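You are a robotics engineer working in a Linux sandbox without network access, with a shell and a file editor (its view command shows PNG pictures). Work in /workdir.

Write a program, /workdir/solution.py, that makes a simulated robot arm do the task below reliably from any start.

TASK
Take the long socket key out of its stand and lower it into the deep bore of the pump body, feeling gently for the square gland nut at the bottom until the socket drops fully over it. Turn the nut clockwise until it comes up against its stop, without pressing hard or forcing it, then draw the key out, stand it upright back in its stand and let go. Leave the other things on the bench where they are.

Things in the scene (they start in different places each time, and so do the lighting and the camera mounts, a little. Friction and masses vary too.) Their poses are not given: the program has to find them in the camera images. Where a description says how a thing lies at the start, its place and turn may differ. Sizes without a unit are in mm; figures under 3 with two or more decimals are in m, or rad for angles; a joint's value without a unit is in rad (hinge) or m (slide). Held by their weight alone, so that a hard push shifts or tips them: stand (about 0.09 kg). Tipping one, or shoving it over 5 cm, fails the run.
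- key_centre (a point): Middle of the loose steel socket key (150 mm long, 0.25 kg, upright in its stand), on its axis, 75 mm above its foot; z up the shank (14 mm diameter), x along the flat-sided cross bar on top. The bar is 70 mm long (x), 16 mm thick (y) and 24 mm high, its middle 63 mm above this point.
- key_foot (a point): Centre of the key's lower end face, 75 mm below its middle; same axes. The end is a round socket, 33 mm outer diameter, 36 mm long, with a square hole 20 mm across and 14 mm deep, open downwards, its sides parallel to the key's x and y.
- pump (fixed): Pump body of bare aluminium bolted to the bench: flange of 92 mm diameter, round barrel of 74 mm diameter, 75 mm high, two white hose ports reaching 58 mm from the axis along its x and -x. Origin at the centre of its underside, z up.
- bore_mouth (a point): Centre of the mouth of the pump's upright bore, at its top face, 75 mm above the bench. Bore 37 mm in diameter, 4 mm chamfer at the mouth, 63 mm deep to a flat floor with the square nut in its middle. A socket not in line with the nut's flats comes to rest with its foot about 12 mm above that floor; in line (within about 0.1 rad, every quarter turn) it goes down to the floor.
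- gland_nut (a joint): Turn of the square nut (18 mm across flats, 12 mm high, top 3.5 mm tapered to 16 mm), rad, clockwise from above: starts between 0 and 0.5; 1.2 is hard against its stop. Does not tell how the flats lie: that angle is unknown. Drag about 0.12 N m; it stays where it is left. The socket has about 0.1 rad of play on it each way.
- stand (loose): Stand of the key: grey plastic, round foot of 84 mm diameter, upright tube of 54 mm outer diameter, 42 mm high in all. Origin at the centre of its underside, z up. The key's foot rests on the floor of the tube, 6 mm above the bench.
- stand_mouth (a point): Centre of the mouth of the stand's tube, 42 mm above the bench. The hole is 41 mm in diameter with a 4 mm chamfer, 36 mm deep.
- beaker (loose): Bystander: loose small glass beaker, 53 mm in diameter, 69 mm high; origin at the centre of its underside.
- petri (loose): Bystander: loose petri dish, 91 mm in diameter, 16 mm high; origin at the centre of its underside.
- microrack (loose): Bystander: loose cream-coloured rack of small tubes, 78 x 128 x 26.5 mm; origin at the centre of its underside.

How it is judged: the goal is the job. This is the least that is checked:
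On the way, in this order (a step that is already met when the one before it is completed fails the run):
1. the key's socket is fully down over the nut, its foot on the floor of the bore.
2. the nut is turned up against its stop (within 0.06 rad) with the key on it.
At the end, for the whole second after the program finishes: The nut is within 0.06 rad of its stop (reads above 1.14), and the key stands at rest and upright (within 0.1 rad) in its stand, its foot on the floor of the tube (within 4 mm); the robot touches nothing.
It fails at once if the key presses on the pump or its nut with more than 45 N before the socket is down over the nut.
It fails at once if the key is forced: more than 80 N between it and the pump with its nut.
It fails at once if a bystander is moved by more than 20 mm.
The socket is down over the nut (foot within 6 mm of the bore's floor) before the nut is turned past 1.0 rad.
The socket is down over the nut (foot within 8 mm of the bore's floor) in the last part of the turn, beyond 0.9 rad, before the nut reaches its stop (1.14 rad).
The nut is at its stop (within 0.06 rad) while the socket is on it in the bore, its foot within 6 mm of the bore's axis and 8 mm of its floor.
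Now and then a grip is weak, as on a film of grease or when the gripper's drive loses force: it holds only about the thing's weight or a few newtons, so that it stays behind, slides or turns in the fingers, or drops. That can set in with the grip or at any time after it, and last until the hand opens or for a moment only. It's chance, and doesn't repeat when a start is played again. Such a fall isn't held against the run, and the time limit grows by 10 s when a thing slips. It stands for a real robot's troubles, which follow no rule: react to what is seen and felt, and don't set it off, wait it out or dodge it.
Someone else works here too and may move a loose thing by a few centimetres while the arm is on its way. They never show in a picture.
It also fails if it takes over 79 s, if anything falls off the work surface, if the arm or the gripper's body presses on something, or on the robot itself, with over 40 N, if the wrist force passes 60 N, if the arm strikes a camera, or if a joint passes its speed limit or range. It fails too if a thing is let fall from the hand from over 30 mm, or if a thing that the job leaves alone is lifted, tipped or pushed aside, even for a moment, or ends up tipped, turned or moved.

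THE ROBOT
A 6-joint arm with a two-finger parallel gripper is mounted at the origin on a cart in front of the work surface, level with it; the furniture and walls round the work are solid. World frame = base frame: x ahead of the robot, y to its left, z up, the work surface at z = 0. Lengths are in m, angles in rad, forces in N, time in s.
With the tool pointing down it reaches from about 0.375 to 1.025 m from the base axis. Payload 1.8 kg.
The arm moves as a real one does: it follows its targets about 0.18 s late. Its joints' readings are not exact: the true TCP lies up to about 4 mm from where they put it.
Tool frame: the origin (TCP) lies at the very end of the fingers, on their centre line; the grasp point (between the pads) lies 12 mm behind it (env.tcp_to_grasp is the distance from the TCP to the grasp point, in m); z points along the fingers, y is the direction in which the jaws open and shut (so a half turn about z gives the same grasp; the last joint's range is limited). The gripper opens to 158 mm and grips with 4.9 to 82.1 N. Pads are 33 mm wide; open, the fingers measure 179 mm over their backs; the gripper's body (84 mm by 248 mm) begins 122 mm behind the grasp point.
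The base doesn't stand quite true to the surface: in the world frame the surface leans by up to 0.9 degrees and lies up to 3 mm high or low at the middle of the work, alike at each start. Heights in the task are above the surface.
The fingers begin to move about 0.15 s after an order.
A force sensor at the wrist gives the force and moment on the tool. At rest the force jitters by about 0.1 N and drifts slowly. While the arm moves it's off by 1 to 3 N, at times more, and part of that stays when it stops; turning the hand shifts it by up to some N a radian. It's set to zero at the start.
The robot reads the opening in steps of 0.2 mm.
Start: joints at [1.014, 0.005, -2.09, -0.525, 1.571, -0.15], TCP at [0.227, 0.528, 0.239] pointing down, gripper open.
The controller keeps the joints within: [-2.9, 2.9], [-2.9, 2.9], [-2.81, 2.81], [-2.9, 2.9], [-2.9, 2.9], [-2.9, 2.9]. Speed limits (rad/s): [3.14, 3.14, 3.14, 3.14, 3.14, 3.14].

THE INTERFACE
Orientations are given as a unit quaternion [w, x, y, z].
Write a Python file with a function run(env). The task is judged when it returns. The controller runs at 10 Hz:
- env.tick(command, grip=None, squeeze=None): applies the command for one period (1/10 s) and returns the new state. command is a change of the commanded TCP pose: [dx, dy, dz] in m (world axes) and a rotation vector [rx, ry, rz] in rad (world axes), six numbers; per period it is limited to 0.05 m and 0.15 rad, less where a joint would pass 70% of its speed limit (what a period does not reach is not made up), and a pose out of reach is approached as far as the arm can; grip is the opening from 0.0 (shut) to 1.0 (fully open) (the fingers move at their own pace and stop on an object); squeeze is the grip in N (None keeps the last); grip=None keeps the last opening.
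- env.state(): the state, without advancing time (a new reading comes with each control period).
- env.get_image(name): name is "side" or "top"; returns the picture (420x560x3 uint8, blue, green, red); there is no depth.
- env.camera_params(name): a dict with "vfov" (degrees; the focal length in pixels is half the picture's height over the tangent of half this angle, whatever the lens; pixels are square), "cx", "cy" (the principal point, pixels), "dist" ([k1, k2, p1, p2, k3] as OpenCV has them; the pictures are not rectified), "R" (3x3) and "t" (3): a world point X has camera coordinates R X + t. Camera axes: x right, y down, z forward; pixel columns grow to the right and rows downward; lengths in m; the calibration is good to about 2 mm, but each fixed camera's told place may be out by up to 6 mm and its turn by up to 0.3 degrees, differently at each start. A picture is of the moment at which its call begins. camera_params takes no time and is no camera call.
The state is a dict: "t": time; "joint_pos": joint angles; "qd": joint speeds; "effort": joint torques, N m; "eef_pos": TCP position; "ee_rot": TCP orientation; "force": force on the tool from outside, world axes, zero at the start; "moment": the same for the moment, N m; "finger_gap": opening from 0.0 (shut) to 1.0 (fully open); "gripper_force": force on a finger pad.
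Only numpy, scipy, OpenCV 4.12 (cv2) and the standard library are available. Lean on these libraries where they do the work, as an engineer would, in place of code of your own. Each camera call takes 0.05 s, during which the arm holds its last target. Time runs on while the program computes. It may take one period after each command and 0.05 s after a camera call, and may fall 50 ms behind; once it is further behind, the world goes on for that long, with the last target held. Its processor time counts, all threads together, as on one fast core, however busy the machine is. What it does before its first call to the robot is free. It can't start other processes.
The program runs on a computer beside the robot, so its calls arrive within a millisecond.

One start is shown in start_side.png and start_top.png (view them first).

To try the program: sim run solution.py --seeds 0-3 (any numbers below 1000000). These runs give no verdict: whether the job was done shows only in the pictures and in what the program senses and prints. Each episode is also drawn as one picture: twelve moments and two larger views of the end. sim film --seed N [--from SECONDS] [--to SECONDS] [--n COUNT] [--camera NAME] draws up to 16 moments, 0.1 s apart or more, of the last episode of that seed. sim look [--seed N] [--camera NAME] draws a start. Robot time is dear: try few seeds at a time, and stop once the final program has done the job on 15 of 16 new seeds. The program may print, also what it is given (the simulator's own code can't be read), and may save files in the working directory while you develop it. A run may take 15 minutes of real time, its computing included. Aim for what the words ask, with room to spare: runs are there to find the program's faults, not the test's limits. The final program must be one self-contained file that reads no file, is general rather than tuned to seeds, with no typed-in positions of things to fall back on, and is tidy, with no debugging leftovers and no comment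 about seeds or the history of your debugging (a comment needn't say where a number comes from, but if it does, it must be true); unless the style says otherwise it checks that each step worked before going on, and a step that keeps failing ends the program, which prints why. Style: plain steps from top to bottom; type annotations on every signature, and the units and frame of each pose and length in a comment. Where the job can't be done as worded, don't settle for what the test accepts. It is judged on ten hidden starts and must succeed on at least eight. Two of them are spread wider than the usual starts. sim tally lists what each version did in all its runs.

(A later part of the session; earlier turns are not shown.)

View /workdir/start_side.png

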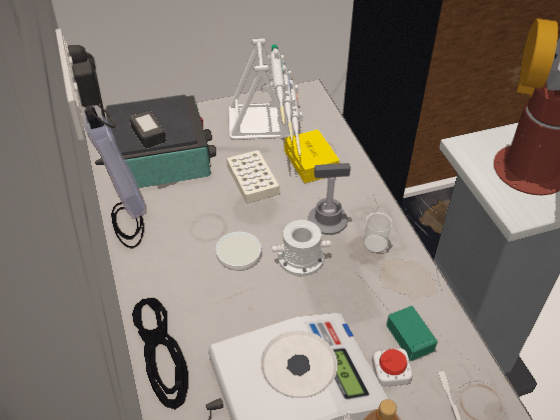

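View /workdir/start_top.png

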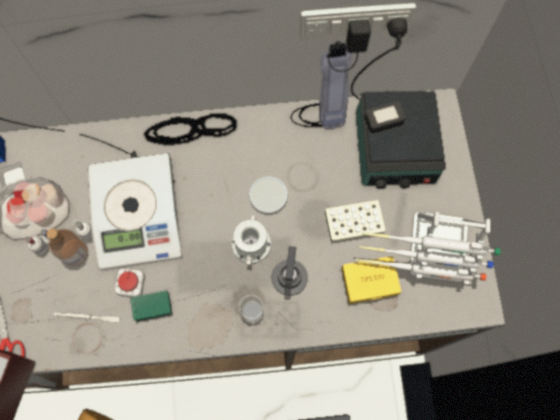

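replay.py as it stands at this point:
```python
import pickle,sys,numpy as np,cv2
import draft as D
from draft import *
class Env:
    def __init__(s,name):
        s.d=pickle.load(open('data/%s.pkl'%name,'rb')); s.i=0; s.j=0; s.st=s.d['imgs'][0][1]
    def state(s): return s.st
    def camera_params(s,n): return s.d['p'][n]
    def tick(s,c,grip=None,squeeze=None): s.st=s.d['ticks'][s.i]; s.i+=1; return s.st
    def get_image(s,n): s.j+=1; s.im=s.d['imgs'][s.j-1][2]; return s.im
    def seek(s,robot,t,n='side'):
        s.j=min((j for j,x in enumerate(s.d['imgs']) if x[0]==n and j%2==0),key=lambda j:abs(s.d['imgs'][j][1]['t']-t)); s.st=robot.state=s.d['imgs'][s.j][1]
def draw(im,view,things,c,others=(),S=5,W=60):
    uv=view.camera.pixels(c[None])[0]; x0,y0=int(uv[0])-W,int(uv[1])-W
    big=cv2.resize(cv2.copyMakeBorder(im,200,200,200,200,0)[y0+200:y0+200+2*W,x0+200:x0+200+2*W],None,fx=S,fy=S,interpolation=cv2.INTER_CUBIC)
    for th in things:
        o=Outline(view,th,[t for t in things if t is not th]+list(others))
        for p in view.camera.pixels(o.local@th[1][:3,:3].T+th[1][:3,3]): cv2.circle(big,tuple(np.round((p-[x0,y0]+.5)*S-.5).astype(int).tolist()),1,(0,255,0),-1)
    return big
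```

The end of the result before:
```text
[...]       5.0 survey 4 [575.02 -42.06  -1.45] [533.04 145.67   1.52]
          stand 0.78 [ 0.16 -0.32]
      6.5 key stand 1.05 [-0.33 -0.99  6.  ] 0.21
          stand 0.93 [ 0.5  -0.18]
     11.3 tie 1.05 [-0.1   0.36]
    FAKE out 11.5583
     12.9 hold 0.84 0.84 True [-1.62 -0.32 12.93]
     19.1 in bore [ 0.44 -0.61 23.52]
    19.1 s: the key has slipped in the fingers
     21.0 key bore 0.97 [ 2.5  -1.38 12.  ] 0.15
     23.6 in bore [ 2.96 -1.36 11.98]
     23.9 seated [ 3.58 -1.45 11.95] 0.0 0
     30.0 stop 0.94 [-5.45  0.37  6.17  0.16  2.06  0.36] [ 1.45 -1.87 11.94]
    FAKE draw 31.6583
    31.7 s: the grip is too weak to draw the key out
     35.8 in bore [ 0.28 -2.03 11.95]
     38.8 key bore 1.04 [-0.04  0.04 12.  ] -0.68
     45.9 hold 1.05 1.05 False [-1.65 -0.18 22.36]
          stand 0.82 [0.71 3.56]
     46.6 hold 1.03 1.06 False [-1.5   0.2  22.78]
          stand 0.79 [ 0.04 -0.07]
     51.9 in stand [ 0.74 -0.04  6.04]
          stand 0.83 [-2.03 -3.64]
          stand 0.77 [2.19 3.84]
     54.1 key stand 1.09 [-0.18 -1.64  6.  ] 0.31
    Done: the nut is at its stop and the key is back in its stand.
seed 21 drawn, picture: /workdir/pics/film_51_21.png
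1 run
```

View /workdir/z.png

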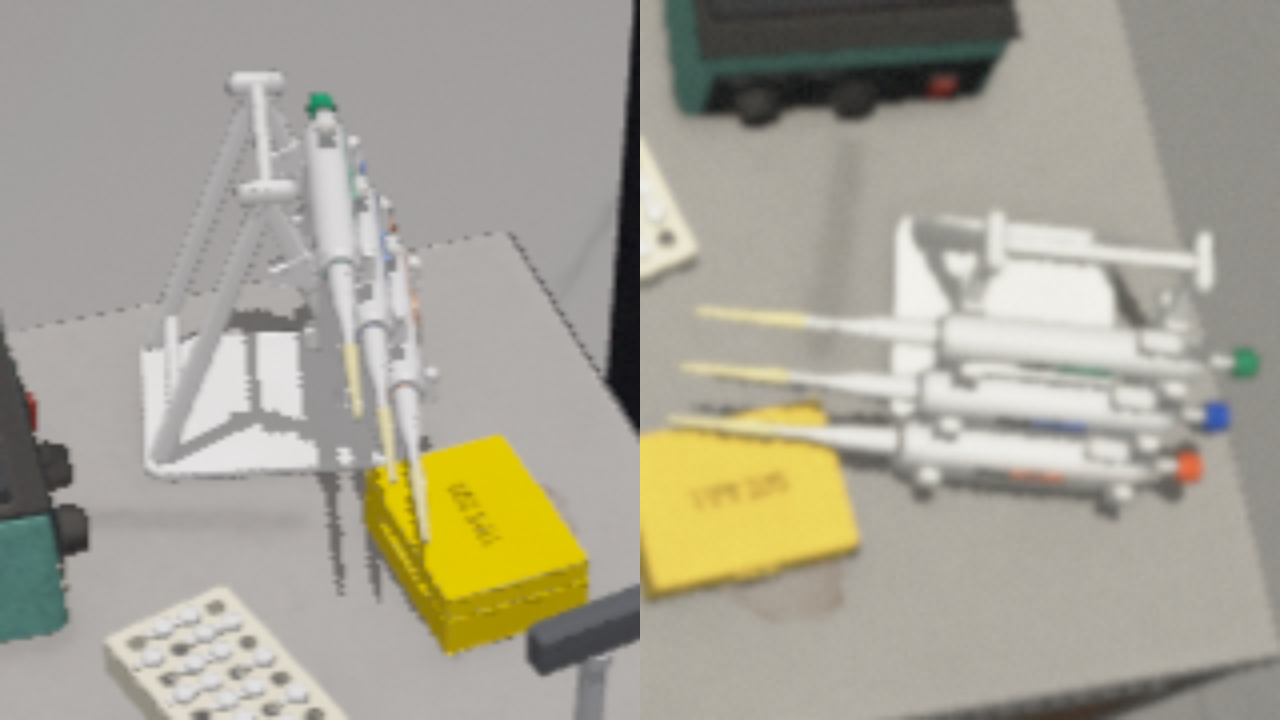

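```bash
cd /workdir; cat > t13.py <<'E'
from replay import *
import glob
D.dbg=lambda *a:None
d=pickle.load(open('data/start00.pkl','rb')); C=[Camera.from_params(d[n+'_p']) for n in CAMERAS]
for name,a,b in (('green cap',(320,100),(1245,362)),('tip1',(358,415),(697,312)),('tip3',(426,540),(668,418)),('rack near',(265,190),(997,240))):
    ps=[np.array(a)/4+[200,30],(np.array(b)-[640,0])/4+[350,150]]
    r=least_squares(lambda p:np.concatenate([c.pixels(p)-q for c,q in zip(C,ps)]),[.6,-.3,.1]); print(name,r.x*1e3,r.fun)
S=[];H=[]
for f in sorted(glob.glob('data/e_*.pkl'))+['data/c_4.pkl']+['data/b_%d.pkl'%i for i in (3,5,8)]:
    e=Env(f[5:-4]); r=Robot(e); r.move=lambda *a,**k:None
    # survey from the recorded pictures
    V=[r.look(0),r.look(1)]; L=[find_landmark(V,'p',PUMP,.05),find_landmark(V,'s',STAND,.02)]; marks=[]
    for k in range(2):
        r.state=e.d['imgs'][e.j][1]; marks+=[((r.hand@[0,0,.2,1])[:3],s) for s in sight([r.look(0),r.look(1)],HOUSING,r.hand,.2)]
    r.cameras,(p,s)=adjust(r.cameras,marks,L); pump=(PUMP,pose_at(p)); stand=(STAND,pose_at(s))
    g=[t for t in e.d['ticks'] if t['gripper_force']>60][2]; hz=s[2]+.006-g['eef_pos'][2]; run=[]; hold=[]
    for j in range(12,len(e.d['imgs']),2):
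        e.j=j; r.state=e.d['imgs'][j][1]; v=r.look(0); key=r.hand@pose_at(hz*Z)
        if np.linalg.norm(r.hand[:2,3]-s[:2])<.02: run.append((v,[pump,r.body]+([(KEY,key)] if r.gap<.02 else [])))
        if r.gap<.02 and key[2,3]>.08 and abs(heading(key[:,0])-heading(r.shown_at(key[:3,3])[:,0]))<.05: hold.append((v,key,[pump,stand,r.body]))
    S.append((stand[1],run)); H.append(hold)
c=cylinder
for tag,sh in dict(old=(c(.042,0,.003),c(.027,.008,.042),c(.0225,.04,.04)),g=STAND,
  k=(c(.042,0,.008),c(.027,.008,.042),c(.0205,.038,.038)),
  l=(c(.042,0,.008),c(.027,.008,.042)),
  m=(c(.042,0,.008),c(.027,.008,.042),c(.0245,.042,.042),c(.0205,.038,.038)),
  n=(c(.042,0,.007),c(.027,.007,.042),c(.0215,.039,.039)),
  o=(c(.042,0,.009),c(.027,.009,.042),c(.0215,.039,.039)),
  p=(c(.042,0,.008),c(.042,0,0),c(.027,.008,.042),c(.0215,.039,.039))).items():
    E_=[];sc=[]
    for p,run in S:
        F=[fit_sliding(v,sh,p,[X,Y],.01,o) for v,o in run]; a=np.array([(f.pose-p)[:2,3]*1e3 for f in F]); E_+=list(np.linalg.norm(a-np.median(a,0),axis=1)); sc+=[f.score for f in F]
    E_=np.array(E_); print(tag,len(E_),'rms %.2f max %.1f n>3: %d minscore %.2f'%(np.sqrt((E_**2).mean()),E_.max(),(E_>3).sum(),min(sc)))
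from scipy.optimize import minimize
for tag in ('3dof','2dof'):
    R=[]
    for hold in H:
        if not hold: continue
        v,key,o=hold[0]; t=(fit_sliding(v,KEY,key,[X,Y],.008,o).pose-key)[:3,3]
        for v,key,o in hold[1:]:
            key=moved(key,np.r_[t,0,0,0]); al,jw,up=key[:3,:3].T
            if tag=='3dof': p=refine([v],KEY,key,[al,up],[jw],o).pose
            else:
                ol=Outline(v,(KEY,key),o); mk=lambda x:key@pose_at((.138+x[0]*.001)*Z,0,x[1]*.01)@pose_at(-.138*Z)
                p=mk(minimize(lambda x:-ol.match(mk(x),np.zeros((1,3)))[0],[0,0],method='Nelder-Mead',options=dict(initial_simplex=[[0,0],[1,0],[0,1]],xatol=.1)).x)
            R.append((np.linalg.inv(key)@p)[[0,2],3]*1e3)
    R=np.array(R); print(tag,len(R),R.mean(0),R.std(0),np.linalg.norm(R,axis=1).max())
E
OMP_NUM_THREADS=1 python3 t13.py
```

```text
green cap [ 482.55 -433.51  141.41] [-1.54 -0.71 -0.58  1.38]
tip1 [ 552.38 -152.52  143.26] [-1.84 -0.78 -0.81  1.83]
tip3 [ 518.03 -140.62   55.67] [-1.98 -0.8  -0.91  1.97]
rack near [ 555.85 -304.32  181.89] [-2.02 -0.94 -0.79  1.93]
old 78 rms 0.86 max 4.8 n>3: 2 minscore 0.56
g 78 rms 0.72 max 4.9 n>3: 1 minscore 0.54
k 78 rms 0.42 max 0.9 n>3: 0 minscore 0.56
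l 78 rms 0.40 max 1.5 n>3: 0 minscore 0.56
m 78 rms 0.41 max 1.1 n>3: 0 minscore 0.53
n 78 rms 0.58 max 2.5 n>3: 0 minscore 0.56
o 78 rms 0.58 max 2.3 n>3: 0 minscore 0.56
p 78 rms 0.38 max 1.2 n>3: 0 minscore 0.61
3dof 25 [-1.17  0.08] [1.08 0.84] 3.5076662278581034
2dof 25 [-0.93 -0.12] [1.29 0.79] 3.1944750635438712
```

```bash
cd /workdir; python3 - <<'E'
s=open('t12.py').read(); i=s.index('dict(now'); j=s.index('.items()')
s=s[:i]+"dict(g=STAND,k=(c(.042,0,.008),c(.027,.008,.042),c(.0205,.038,.038)),l=(c(.042,0,.008),c(.027,.008,.042)),p=(c(.042,0,.008),c(.042,0,0),c(.027,.008,.042),c(.0215,.039,.039)))"+s[j:]
open('t12.py','w').write(s)
E
OMP_NUM_THREADS=1 python3 t12.py; sed -n '395,900p' solution.py
```

```text
g [0.61 0.15 0.84 0.85] [0.63 0.73 0.09 0.04] worst [1.49 2.27] 0.66 0.91
k [0.58 0.05 0.84 0.84] [0.65 0.76 0.09 0.04] worst [1.4  2.39] 0.65 0.92
l [0.58 0.07 0.93 0.79] [0.59 0.66 0.1  0.05] worst [1.21 1.81] 0.73 0.87
p [0.61 0.12 0.92 0.78] [0.55 0.59 0.09 0.05] worst [1.39 1.55] 0.73 0.91
        pose[:3, :3] = Rotation.from_quat(np.roll(self.state["ee_rot"], -1)).as_matrix() * [1, -1, -1]
        return pose

    @property
    def key(self) -> Array:
        """World pose of the held key."""
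        return self.hand @ self.held

    @property
    def gap(self) -> float:
        """Distance between the pads (m)."""
        return self.state["finger_gap"] * FULL_OPENING

    @property
    def firm(self) -> bool:
        """Whether the pads press on the key at full force and lie flat on it."""
        return self.state["gripper_force"] > 0.88 * SQUEEZE and self.gap < BAR_THICKNESS + 0.0015

    @property
    def holds_shank(self) -> bool:
        """Whether the key is held crosswise, as picked up from the bench."""
        return self.held is not None and lean_of(self.held) > 0.55

    @property
    def wrench(self) -> Array:
        """Force (N) and moment (N m) on the tool since the last tare, world axes."""
        return np.r_[self.state["force"], self.state["moment"]] - self.zero

    @property
    def body(self) -> Placed:
        """The gripper, as something that may be in a camera's way."""
        finger = box(PAD_WIDTH, 0.0105, 0.0, 0.151)
        fingers = [finger._replace(corners=finger.corners + [0, side * (self.gap + 0.0105) / 2]) for side in (1, -1)]
        return (*HOUSING, *fingers), self.hand

    def send(self, target: Array, opening: float | None = None) -> None:
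        """One period towards the hand's world pose `target`, with the fingers at `opening` (m)."""
        grip = None if opening is None else opening / FULL_OPENING
        self.state = self.env.tick(step_between(self.target, target), grip=grip, squeeze=SQUEEZE)
        self.target = target
        if self.held is not None:
            self.slipped = self.slipped or not self.firm
            if self.gap < BAR_THICKNESS / 2:
                self.held = None
                raise Setback("the key is gone from the fingers")

    def wait(self, seconds: float, opening: float | None = None) -> None:
        for _ in range(round(seconds / PERIOD)):
            self.send(self.target, opening)

    def halt(self) -> None:
        """Command the hand to stay where it is, as nearly as one period's step allows."""
        self.send(moved(self.target, np.clip(step_between(self.target, self.hand), -0.028, 0.028)))

    def tare(self) -> None:
        """Zero the force sensor as it reads with the key hanging free; the hand must touch nothing else."""
        readings = []
        for _ in range(2):
            self.wait(PERIOD)
            readings.append(self.wrench)
        self.zero = self.zero + np.mean(readings, axis=0)
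        if self.held is None:
            self.zero[2] -= KEY_WEIGHT

    def move(self, goal: Array, settle: float = 0.4, opening: float | None = None) -> None:
        """Smooth, straight move of the hand through free air to a world pose, then rest for `settle` (s)."""
        start, step = self.target, step_between(self.target, goal)
        distance, angle = np.linalg.norm(step[:3]), np.linalg.norm(step[3:])
        periods = int(max(distance / 0.25, 2.5 * np.sqrt(distance), angle / 0.9) / PERIOD) + 1
        before = self.wrench[:3]
        for share in np.linspace(0, 1, periods + 1)[1:]:
            self.send(moved(start, step * share ** 2 * (3 - 2 * share)), opening)
            if np.linalg.norm(self.wrench[:3] - before) > max(12.0, 1.5 * np.linalg.norm(before)):
                self.halt()
                raise Setback("the hand met something on its way")
        self.wait(settle)

    def move_key(self, goal: Array, settle: float = 0.4) -> None:
        """As move, with `goal` the world pose of the held key."""
        self.move(goal @ np.linalg.inv(self.held), settle)

    def comply(self, rise: float, turn: float = 0.0) -> None:
        """One period of raising the key (m/s) and turning it anticlockwise (rad/s), giving way to side forces."""
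        push = self.wrench[:2]
        give = 0.0006 * push * max(0.0, 1 - 1.5 / (np.linalg.norm(push) + 1e-9))  # m/s, world
        key = moved(self.target @ self.held, PERIOD * np.r_[give, rise, 0.0, 0.0, turn])
        self.send(key @ np.linalg.inv(self.held))

    def press(self, force: float, speed: float, turn: float = 0.0) -> None:
        """As comply, sinking at `speed` (m/s) until the key touches, then pressing down with `force` (N)."""
        push = self.wrench[2]
        self.comply(-speed if push < force / 3 else 0.0004 * (push - force), turn)

    def look(self, index: int) -> View:
        pictures = [self.env.get_image(CAMERAS[index]) for _ in range(2)]
        return View(self.cameras[index], np.mean(pictures, axis=0, dtype=np.float32))

    def shown_at(self, place: Array) -> Array:
        """Upright world pose at `place` (m), turned so that the side camera sees past the gripper's housing."""
        return pose_at(place, heading(self.cameras[SIDE].eye - place) - 0.8)

    def carried_at(self, place: Array) -> Array:
        """Upright world pose for the held key with its foot at `place` (m)."""
        if self.holds_shank:
            return pose_at(place, heading(place) + TILT_BEARING - heading(self.held[2]))
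        return self.shown_at(place)


# ---------------------------------------------------------------- the things

@dataclass
class Holder:
    """An upright hole for the key: the pump's bore or the stand's tube."""
    name: str
    shape: Shape
    place: Array  # m, world: centre of the underside
    mouth: float  # m above the underside
    rest: float   # m above the underside: the highest at which a key that has gone in may come to rest
    floor: float  # m above the underside

    @property
    def placed(self) -> Placed:
        return self.shape, pose_at(self.place)

    def move_to(self, place: Array) -> None:
        """Note that the holder now stands on the bench below or above this world point (m)."""
        shift = place[:2] - self.place[:2]
        self.place = self.place + np.r_[shift, shift @ BENCH_SLOPE]

    def at(self, height: float) -> Array:
        """World point (m) on the axis, `height` (m) above the underside."""
        return self.place + height * Z

    def height_of(self, pose: Array) -> float:
        """Height (m) of a world pose above the underside."""
        return float(pose[2, 3] - self.place[2])

    def distance_to(self, pose: Array) -> float:
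        """Distance (m) of a world pose from the axis."""
        return float(np.linalg.norm(pose[:2, 3] - self.place[:2]))

    def contains(self, key: Array) -> bool:
        """Whether the foot of a key (world pose) is well inside the hole."""
        return self.distance_to(key) < 0.012 and self.height_of(key) < self.mouth - 0.012

    def bears(self, key: Array) -> bool:
        """Whether a key (world pose) stands upright at the bottom of the hole."""
        return self.contains(key) and self.height_of(key) < self.rest + 0.003 and lean_of(key) < 0.06


@dataclass
class Job:
    """What is known of the things and of the work done."""
    pump: Holder
    stand: Holder
    first_views: Sequence[View]
    turned: float = 0.0  # rad, clockwise, with the socket on the nut
    tight: bool = False

    @property
    def bench(self) -> float:
        """World z (m) of the bench between pump and stand."""
        return float(self.pump.place[2] + self.stand.place[2]) / 2

    def holder_near(self, pose: Array) -> Holder:
        """The holder nearest to a world pose."""
        return min(self.pump, self.stand, key=lambda holder: holder.distance_to(pose))

    def finished_with(self, key: Array) -> bool:
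        """Whether all is done, with the key let go at this world pose."""
        return self.tight and self.stand.bears(key)


# ---------------------------------------------------------------- looking

def survey(robot: Robot) -> Job:
    """Find pump and stand, then show the gripper to the cameras to correct their told mounts."""
    robot.move(robot.home, settle=0.0)
    views = [robot.look(SIDE), robot.look(TOP)]
    landmarks = [find_landmark(views, "pump", PUMP, 0.05), find_landmark(views, "stand", STAND, 0.02)]
    marks = []
    for pose in SHOW_POSES:
        robot.move(pose, settle=0.6, opening=OPENING)
        robot.target = robot.hand  # at the start the arm is a few mm from its commanded pose
        middle = (robot.hand @ [0, 0, 0.2, 1])[:3]
        marks += [(middle, seen) for seen in sight([robot.look(SIDE), robot.look(TOP)], HOUSING, robot.hand, 0.2)]
    if {seen.camera for _, seen in marks} != {SIDE, TOP}:
        raise Setback("a camera does not see the gripper")
    robot.cameras, (pump, stand) = adjust(robot.cameras, marks, landmarks)
    return Job(Holder("bore", PUMP, pump, mouth=0.075, rest=0.024, floor=0.012),
               Holder("stand", STAND, stand, mouth=0.042, rest=0.006, floor=0.006), views)


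def follow_stand(job: Job, view: View, others: Sequence[Placed]) -> float:
    """Find the stand again, as someone may have moved it; returns how far it has gone (m)."""
    near, far = (fit_sliding(view, *job.stand.placed, [X, Y], reach, [job.pump.placed, *others])
                 for reach in (0.006, 0.08))
    fit = far if far.score > CLEARLY * near.score else near
    if fit.score < ROUND_SEEN:
        raise Setback("the stand is not to be seen")
    distance = job.stand.distance_to(fit.pose)
    job.stand.move_to(fit.pose[:3, 3])
    return distance


def fit_key_in(holder: Holder, views: Sequence[View], others: Sequence[Placed]) -> Fit:
    """The key standing upright at the bottom of a holder, at any turn."""
    shifts = grid(X, Y, 0.006 if holder.shape is STAND else 0.003, 0.0015)
    rough = best([search(views, KEY, pose_at(holder.at(height), yaw), shifts, others)
                  for height in {holder.floor, holder.rest} for yaw in np.arange(-9, 9) * np.pi / 18])
    return refine(views, KEY, rough.pose, [X, Y], [Z], others)


def bar_places(job: Job, views: Sequence[View]) -> Array:
    """World points (m) where a fallen key's bar may be: newly dark in both views, or behind the pump."""
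    bench = (job.pump.place + job.stand.place) / 2 + grid(X, Y, 0.26, 0.004)
    places = (bench + np.arange(0.008, 0.22, 0.004)[:, None, None] * Z).reshape(-1, 3)
    places = places[views[TOP].darker_at(places, job.first_views[TOP])]
    return places[views[SIDE].darker_at(places, job.first_views[SIDE])
                  | hidden(places, views[SIDE].camera.eye, job.pump.placed)]


def fit_lying_key(job: Job, views: Sequence[View], bars: Array) -> Fit:
    """The key flat on the bench, the middle of its bar at one of `bars` (m, world)."""
    height = job.bench + BAR_THICKNESS / 2  # m, world
    bars = bars[bars[:, 2] < height + 0.002] * [1, 1, 0] + height * Z
    poses = [pose_at(np.zeros(3), yaw, FLAT) @ pose_at(-BAR_HEIGHT * Z, np.pi / 2) for yaw in np.arange(90) * np.pi / 45]
    rough = [search(views, KEY, pose, bars) for pose in poses if len(bars)]
    others = [job.pump.placed, job.stand.placed]
    return best([refine(views, KEY, fit.pose, [X, Y], [Z], others) for fit in leading(rough, 3)])


def fit_leaning_key(job: Job, views: Sequence[View], bars: Array, leans: Array) -> Fit:
    """The key at one of `leans` (rad), its foot on the bench or a holder and its bar at one of `bars` (m, world)."""
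    others = [job.pump.placed, job.stand.placed]

    def clearance(feet: Array, lean: float) -> Array:
        """Height (m) above the bench of the socket's lowest edge, for these world places (m) of the foot."""
        return feet[..., 2] - SOCKET_RADIUS * np.sin(lean) - job.bench

    shanks = []
    for lean in leans:
        for yaw in np.linspace(0.0, 2 * np.pi, int(70 * np.sin(lean)) + 1, endpoint=False):
            pose = pose_at(np.zeros(3), yaw, lean)
            feet = bars - BAR_HEIGHT * pose[:3, 2]
            highest = np.full(len(feet), 0.008)  # m
            for holder in (job.pump, job.stand):
                highest[np.linalg.norm(feet[:, :2] - holder.place[:2], axis=1) < 0.025] = holder.mouth + 0.003
            borne = (clearance(feet, lean) > -0.003) & (clearance(feet, lean) < highest)
            if borne.any():
                shanks.append(search(views, KEY[:2], pose, feet[borne]))

    along = np.arange(-5, 6)[:, None] * 0.002  # m
    keys = [best([search(views, KEY, shank.pose @ pose_at(np.zeros(3), roll), along * shank.pose[:3, 2], others)
                  for roll in np.arange(-4, 4) * np.pi / 8]) for shank in leading(shanks, 12)]
    fits = [refine(views, KEY, key.pose, [X, Y, Z], [X, Y, Z], others) for key in leading(keys, 4)]
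    return best([fit for fit in fits if clearance(fit.pose[:3, 3], lean_of(fit.pose)) > -0.004])


def search_for_key(robot: Robot, job: Job) -> Array:
    """World pose of a key that is not where it was expected, from both cameras with the arm out of their way."""
    robot.move(robot.home, settle=0.3)
    views = [robot.look(SIDE), robot.look(TOP)]
    job.stand.move_to(find_landmark(views, "stand", STAND, 0.0).place)
    follow_stand(job, views[SIDE], [])
    fit = best([fit_key_in(holder, views, [job.pump.placed, job.stand.placed]) for holder in (job.pump, job.stand)])
    bars = bar_places(job, views)
    fit = best([fit, fit_lying_key(job, views, bars)])
    for leans in (np.arange(0.0, STEEP, 0.09), np.arange(FLAT, STEEP, -0.09)):
        if fit.score < KEY_SURE:
            fit = best([fit, fit_leaning_key(job, views, bars, leans)])
    if fit.score < KEY_SEEN:
        raise Setback("the key is not to be seen")
    return fit.pose


def find_key(robot: Robot, job: Job, holder: Holder) -> Array:
    """World pose of the free key: in the holder where it is expected, or else wherever it is."""
    robot.move(robot.shown_at(holder.at(HOVER)))
    view = robot.look(SIDE)
    if holder is job.stand:
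        try:
            follow_stand(job, view, [robot.body])
        except Setback:
            return search_for_key(robot, job)
    fit = fit_key_in(holder, [view], [robot.body, job.pump.placed, job.stand.placed])
    if fit.score > KEY_SEEN and holder.distance_to(fit.pose) < 0.009:
        return fit.pose
    return search_for_key(robot, job)


def tie_view_to_key(robot: Robot, job: Job) -> None:
    """Shift cameras and holders so that the key, just drawn from its stand, is seen where the arm holds it."""
    key = robot.key
    fit = fit_sliding(robot.look(SIDE), KEY, key, [X, Y], 0.03, [robot.body, job.pump.placed, job.stand.placed])
    step = step_between(fit.pose, key)
    if fit.score > KEY_SEEN and np.linalg.norm(step) < 0.005:  # m; any more is a slip, not the cameras' error
        robot.cameras = [camera.corrected(step) for camera in robot.cameras]
        for holder in (job.pump, job.stand):
            holder.place = holder.place + step[:3]


def follow_held_key(robot: Robot, job: Job, view: View) -> None:
    """Note where the key now hangs in the hand, if it has slid or swung between the pads."""
    hand, key = robot.hand, robot.key
    along, jaws, up = hand[:3, :3].T
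    others = [robot.body, job.pump.placed, job.stand.placed]
    bar = pose_at(BAR_HEIGHT * Z)
    swung = [moved(key @ bar, np.r_[0, 0, 0, angle * jaws]) @ np.linalg.inv(bar) for angle in np.arange(-6, 7) * 0.04]
    rough = best([search([view], KEY, pose, grid(along, up, 0.03, 0.002), others) for pose in swung])
    far, near = (refine([view], KEY, start, [along, up], [jaws], others) for start in (rough.pose, key))
    fit = far if far.score > CLEARLY * near.score else near
    if fit.score > KEY_SEEN and (robot.slipped or np.linalg.norm(fit.pose[:3, 3] - key[:3, 3]) > 0.005):
        robot.held, robot.slipped = np.linalg.inv(hand) @ fit.pose, True


# ---------------------------------------------------------------- the steps

def shut_on(robot: Robot, key: Array) -> None:
    """Shut the fingers on the key at this world pose; the pads bring it to the middle between them."""
    robot.tare()
    robot.wait(0.6, opening=0.0)
    if not robot.firm or robot.gap < BAR_THICKNESS - 0.004:
        raise Setback("the grip on the key is not firm")
    robot.held, robot.slipped = np.linalg.inv(robot.hand) @ key, False
    robot.held[1, 3] = 0.0


def grip_bar(robot: Robot, job: Job, key: Array) -> None:
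    """Grip the bar of the key that stands at this world pose."""
    if (key[:2, 0] @ key[:2, 3]) < 0:  # the same grip half a turn on is nearer the middle of the last joint's range
        key = key @ pose_at(np.zeros(3), np.pi)
    robot.move(key @ pose_at(0.19 * Z), settle=0.0)
    robot.move(key @ pose_at(BAR_GRASP * Z))
    if job.stand.contains(key) and follow_stand(job, robot.look(SIDE), [robot.body, (KEY, key)]) > 0.008:
        raise Setback("the stand was moved as the hand came down")
    shut_on(robot, key)


def grip_shank(robot: Robot, job: Job, key: Array) -> None:
    """Pick up the key that lies at this world pose, and swing it round to be stood up.

    The hand leans towards the bar as far as the arm's reach allows, so that it need lean less
    the other way once the key is upright.
    """
    foot, axis = key[:3, 3], key[:3, 2]
    spot = foot + SHANK_GRASP * axis  # m, world
    towards = heading(axis)
    leans = [lean for lean in (0.52, 0.35, 0.18) if lean < lean_of(key) - 0.9
             and np.linalg.norm(spot[:2] + WRIST_HEIGHT * pose_at(spot, towards, lean)[:2, 2]) > WRIST_NEAREST]
    lean = max(leans, default=0.0)
    corner = PAD_WIDTH / 2 * np.sin(lean)  # m, of the pads below the TCP
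    spot[2] = max(spot[2] - 0.0085, job.bench + 0.003) + corner

    # Of the two grips, half a turn apart, take the one that keeps the last joint within its range.
    bearing = heading(spot)
    yaw, last_yaw = (towards - bearing + 2.2) % (2 * np.pi) - 2.2, TILT_BEARING - np.pi  # rad, from the bearing
    flip = np.pi if yaw > TILT_BEARING else 0.0
    yaw, last_yaw = bearing + yaw - flip, heading(job.stand.place) + last_yaw + flip
    half_turn = pose_at(np.zeros(3), flip)

    above = np.r_[spot[:2], HOVER]
    robot.move(pose_at(above, (heading(robot.target[:, 0]) + yaw) / 2), settle=0.0, opening=NARROW_OPENING)
    robot.move(pose_at(spot + 0.1 * Z, towards, lean) @ half_turn, settle=0.0)
    robot.move(pose_at(spot + 0.01 * Z, towards, lean) @ half_turn, settle=0.0)
    robot.move(pose_at(spot, towards, lean) @ half_turn)
    shut_on(robot, pose_at(foot, towards, lean_of(key)) @ half_turn)
    robot.move(moved(robot.target, np.r_[0.12 * Z, 0, 0, 0]), settle=0.0)
    robot.move(pose_at(job.stand.at(HOVER), (yaw + last_yaw) / 2), settle=0.0)


def lift_key(robot: Robot, job: Job) -> None:
    """Draw the key straight up until its foot is clear of everything on the bench."""
    holder = job.holder_near(robot.key)
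    speed = 0.0  # m/s
    while holder.height_of(robot.target @ robot.held) < holder.mouth:
        speed = min(speed + 0.004, 0.05)
        robot.comply(speed)
        if robot.wrench[2] < -15.0:
            raise Setback(f"the key sticks in the {holder.name}")
        if holder.contains(robot.key) and not robot.firm:
            raise Setback("the grip is too weak to draw the key out")
    rise = max(0.0, CARRY - holder.height_of(robot.target @ robot.held))  # m
    robot.move(moved(robot.target, np.r_[rise * Z, 0, 0, 0]), settle=0.0)


def aim_key(robot: Robot, job: Job, holder: Holder) -> None:
    """Bring the key upright to just above the holder's mouth."""
    for _ in range(ATTEMPTS):
        robot.move_key(robot.carried_at(holder.at(CARRY)))
        if robot.holds_shank:  # the leaning hand is in the side camera's way
            break
        view = robot.look(SIDE)
        follow_held_key(robot, job, view)
        if holder is job.stand:
            follow_stand(job, view, [robot.body, (KEY, robot.key)])
        if holder.distance_to(robot.key) < 0.004:
            break
    robot.tare()
    robot.move_key(robot.carried_at(holder.at(holder.mouth + 0.012)), settle=0.0)


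def lower_key(robot: Robot, holder: Holder) -> None:
    """Lower the key until it is borne at the bottom of the hole, slowly wherever it is likely to touch."""
    stalled = 0.0  # s
    while stalled < 2.0:
        lead = holder.height_of(robot.target @ robot.held)  # m
        careful = holder.mouth - 0.005 < lead < holder.mouth + 0.003 or lead < holder.rest + 0.003
        robot.press(FEELING_FORCE, 0.006 if careful else 0.015)
        if robot.wrench[2] > BORNE and holder.height_of(robot.key) < holder.rest + 0.012:
            return
        if lead < holder.floor - 0.010:
            raise Setback(f"the fingers slide down the key in the {holder.name}")
        stalled += PERIOD * (robot.wrench[2] > FEELING_FORCE / 3)
    raise Setback(f"the key does not go into the {holder.name}")


def carry_key(robot: Robot, job: Job, holder: Holder) -> None:
    """Take the held key from where it is and lower it into a holder."""
    if not holder.contains(robot.key):
        from_stand = job.stand.contains(robot.key)
        lift_key(robot, job)
        if from_stand and not robot.slipped:
            robot.move_key(robot.shown_at((robot.target @ robot.held)[:3, 3]), settle=0.3)
            tie_view_to_key(robot, job)
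        if not robot.firm:
            raise Setback("the grip is too weak to carry the key")
        aim_key(robot, job, holder)
    lower_key(robot, holder)


def socket_height(robot: Robot, job: Job) -> float:
    """Height (m) of the key's foot above the bore's floor; raises if a slip has made that uncertain."""
    above = job.pump.height_of(robot.key) - job.pump.floor
    if robot.slipped or above < -DEPTH_TOLERANCE:
        raise Setback("the key has slipped in the fingers")
    return above


def feel_for_nut(robot: Robot, job: Job) -> None:
    """Turn the lightly pressed socket anticlockwise until it drops over the nut and rests on the bore's floor."""
    direction, catches, swept = 1.0, 0, 0.0  # anticlockwise is 1; swept in rad
    heights = []  # m above the floor, one for each period
    while swept < 2.0 and catches <= 3 and len(heights) < 150:
        heights.append(socket_height(robot, job))
        borne, twist = robot.wrench[2] > BORNE, robot.wrench[5]  # twist in N m, anticlockwise
        down = heights[-1] < DEPTH_TOLERANCE
        if down and borne and len(heights) > 3 and heights[-4] - heights[-1] < 0.0003:
            return
        if -direction * twist > 0.1:  # the socket drags the nut before it is down
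            direction, catches = -direction, catches + 1
        turn = 0.3 * direction if borne and not down else 0.8 * twist  # rad/s; sinking, it gives way to the nut
        robot.press(FEELING_FORCE, 0.006, turn)
        swept += abs(turn) * PERIOD
    raise Setback("the socket does not drop over the nut")


def turn_nut(robot: Robot, job: Job) -> None:
    """Turn the nut clockwise until it meets its stop, then take the strain off the socket."""
    for _ in range(150):
        rate = 0.3 if job.turned < 0.4 else 0.12  # rad/s; slowly from where the stop may come
        robot.press(TURNING_FORCE, 0.003, -rate)
        job.turned += rate * PERIOD
        if socket_height(robot, job) > DEPTH_TOLERANCE:
            raise Setback("the socket has left the bore's floor")
        if robot.wrench[5] > STOP_TORQUE:
            robot.comply(0.0, rate)  # take back the turn that the arm has yet to follow
            robot.wait(0.3)
            if robot.wrench[5] > 0.8 * STOP_TORQUE:
                break
    else:
        raise Setback("the nut meets no stop")
    job.tight = job.turned > 0.45
    for _ in range(4):
        robot.press(TURNING_FORCE, 0.003, 0.2)
    if not job.tight:
        raise Setback("the nut jams short of its stop")


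def check_key_in_stand(robot: Robot, job: Job) -> None:
    """Raises unless the side camera shows the stand round the foot of the held key."""
    follow_stand(job, robot.look(SIDE), [robot.body, (KEY, robot.key)])
    if not job.stand.contains(robot.key):
        raise Setback("the stand was moved from under the key")


def let_go(robot: Robot) -> None:
    """Stop pressing, open the fingers and draw the hand back, upright and clear of the key."""
    opening = NARROW_OPENING if robot.holds_shank or lean_of(robot.target) > 0.5 else OPENING
    robot.held = None
    robot.halt()
    robot.wait(0.4, opening)
    robot.move(robot.target @ pose_at(0.07 * Z), settle=0.0)
    if robot.target[2, 3] < 0.17:
        place = np.r_[robot.target[:2, 3], HOVER]
        robot.move(pose_at(place, (heading(robot.target[:, 0]) + heading(place)) / 2), settle=0.0)
    robot.wait(PERIOD, OPENING)


def set_down(robot: Robot, job: Job, holder: Holder) -> None:
    """Leave the key, however it is held, in a holder."""
    if not holder.contains(robot.key) or lean_of(robot.key) > 0.15:
        lift_key(robot, job)
        aim_key(robot, job, holder)
    if holder.height_of(robot.key) > holder.rest + 0.005:
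        lower_key(robot, holder)
```

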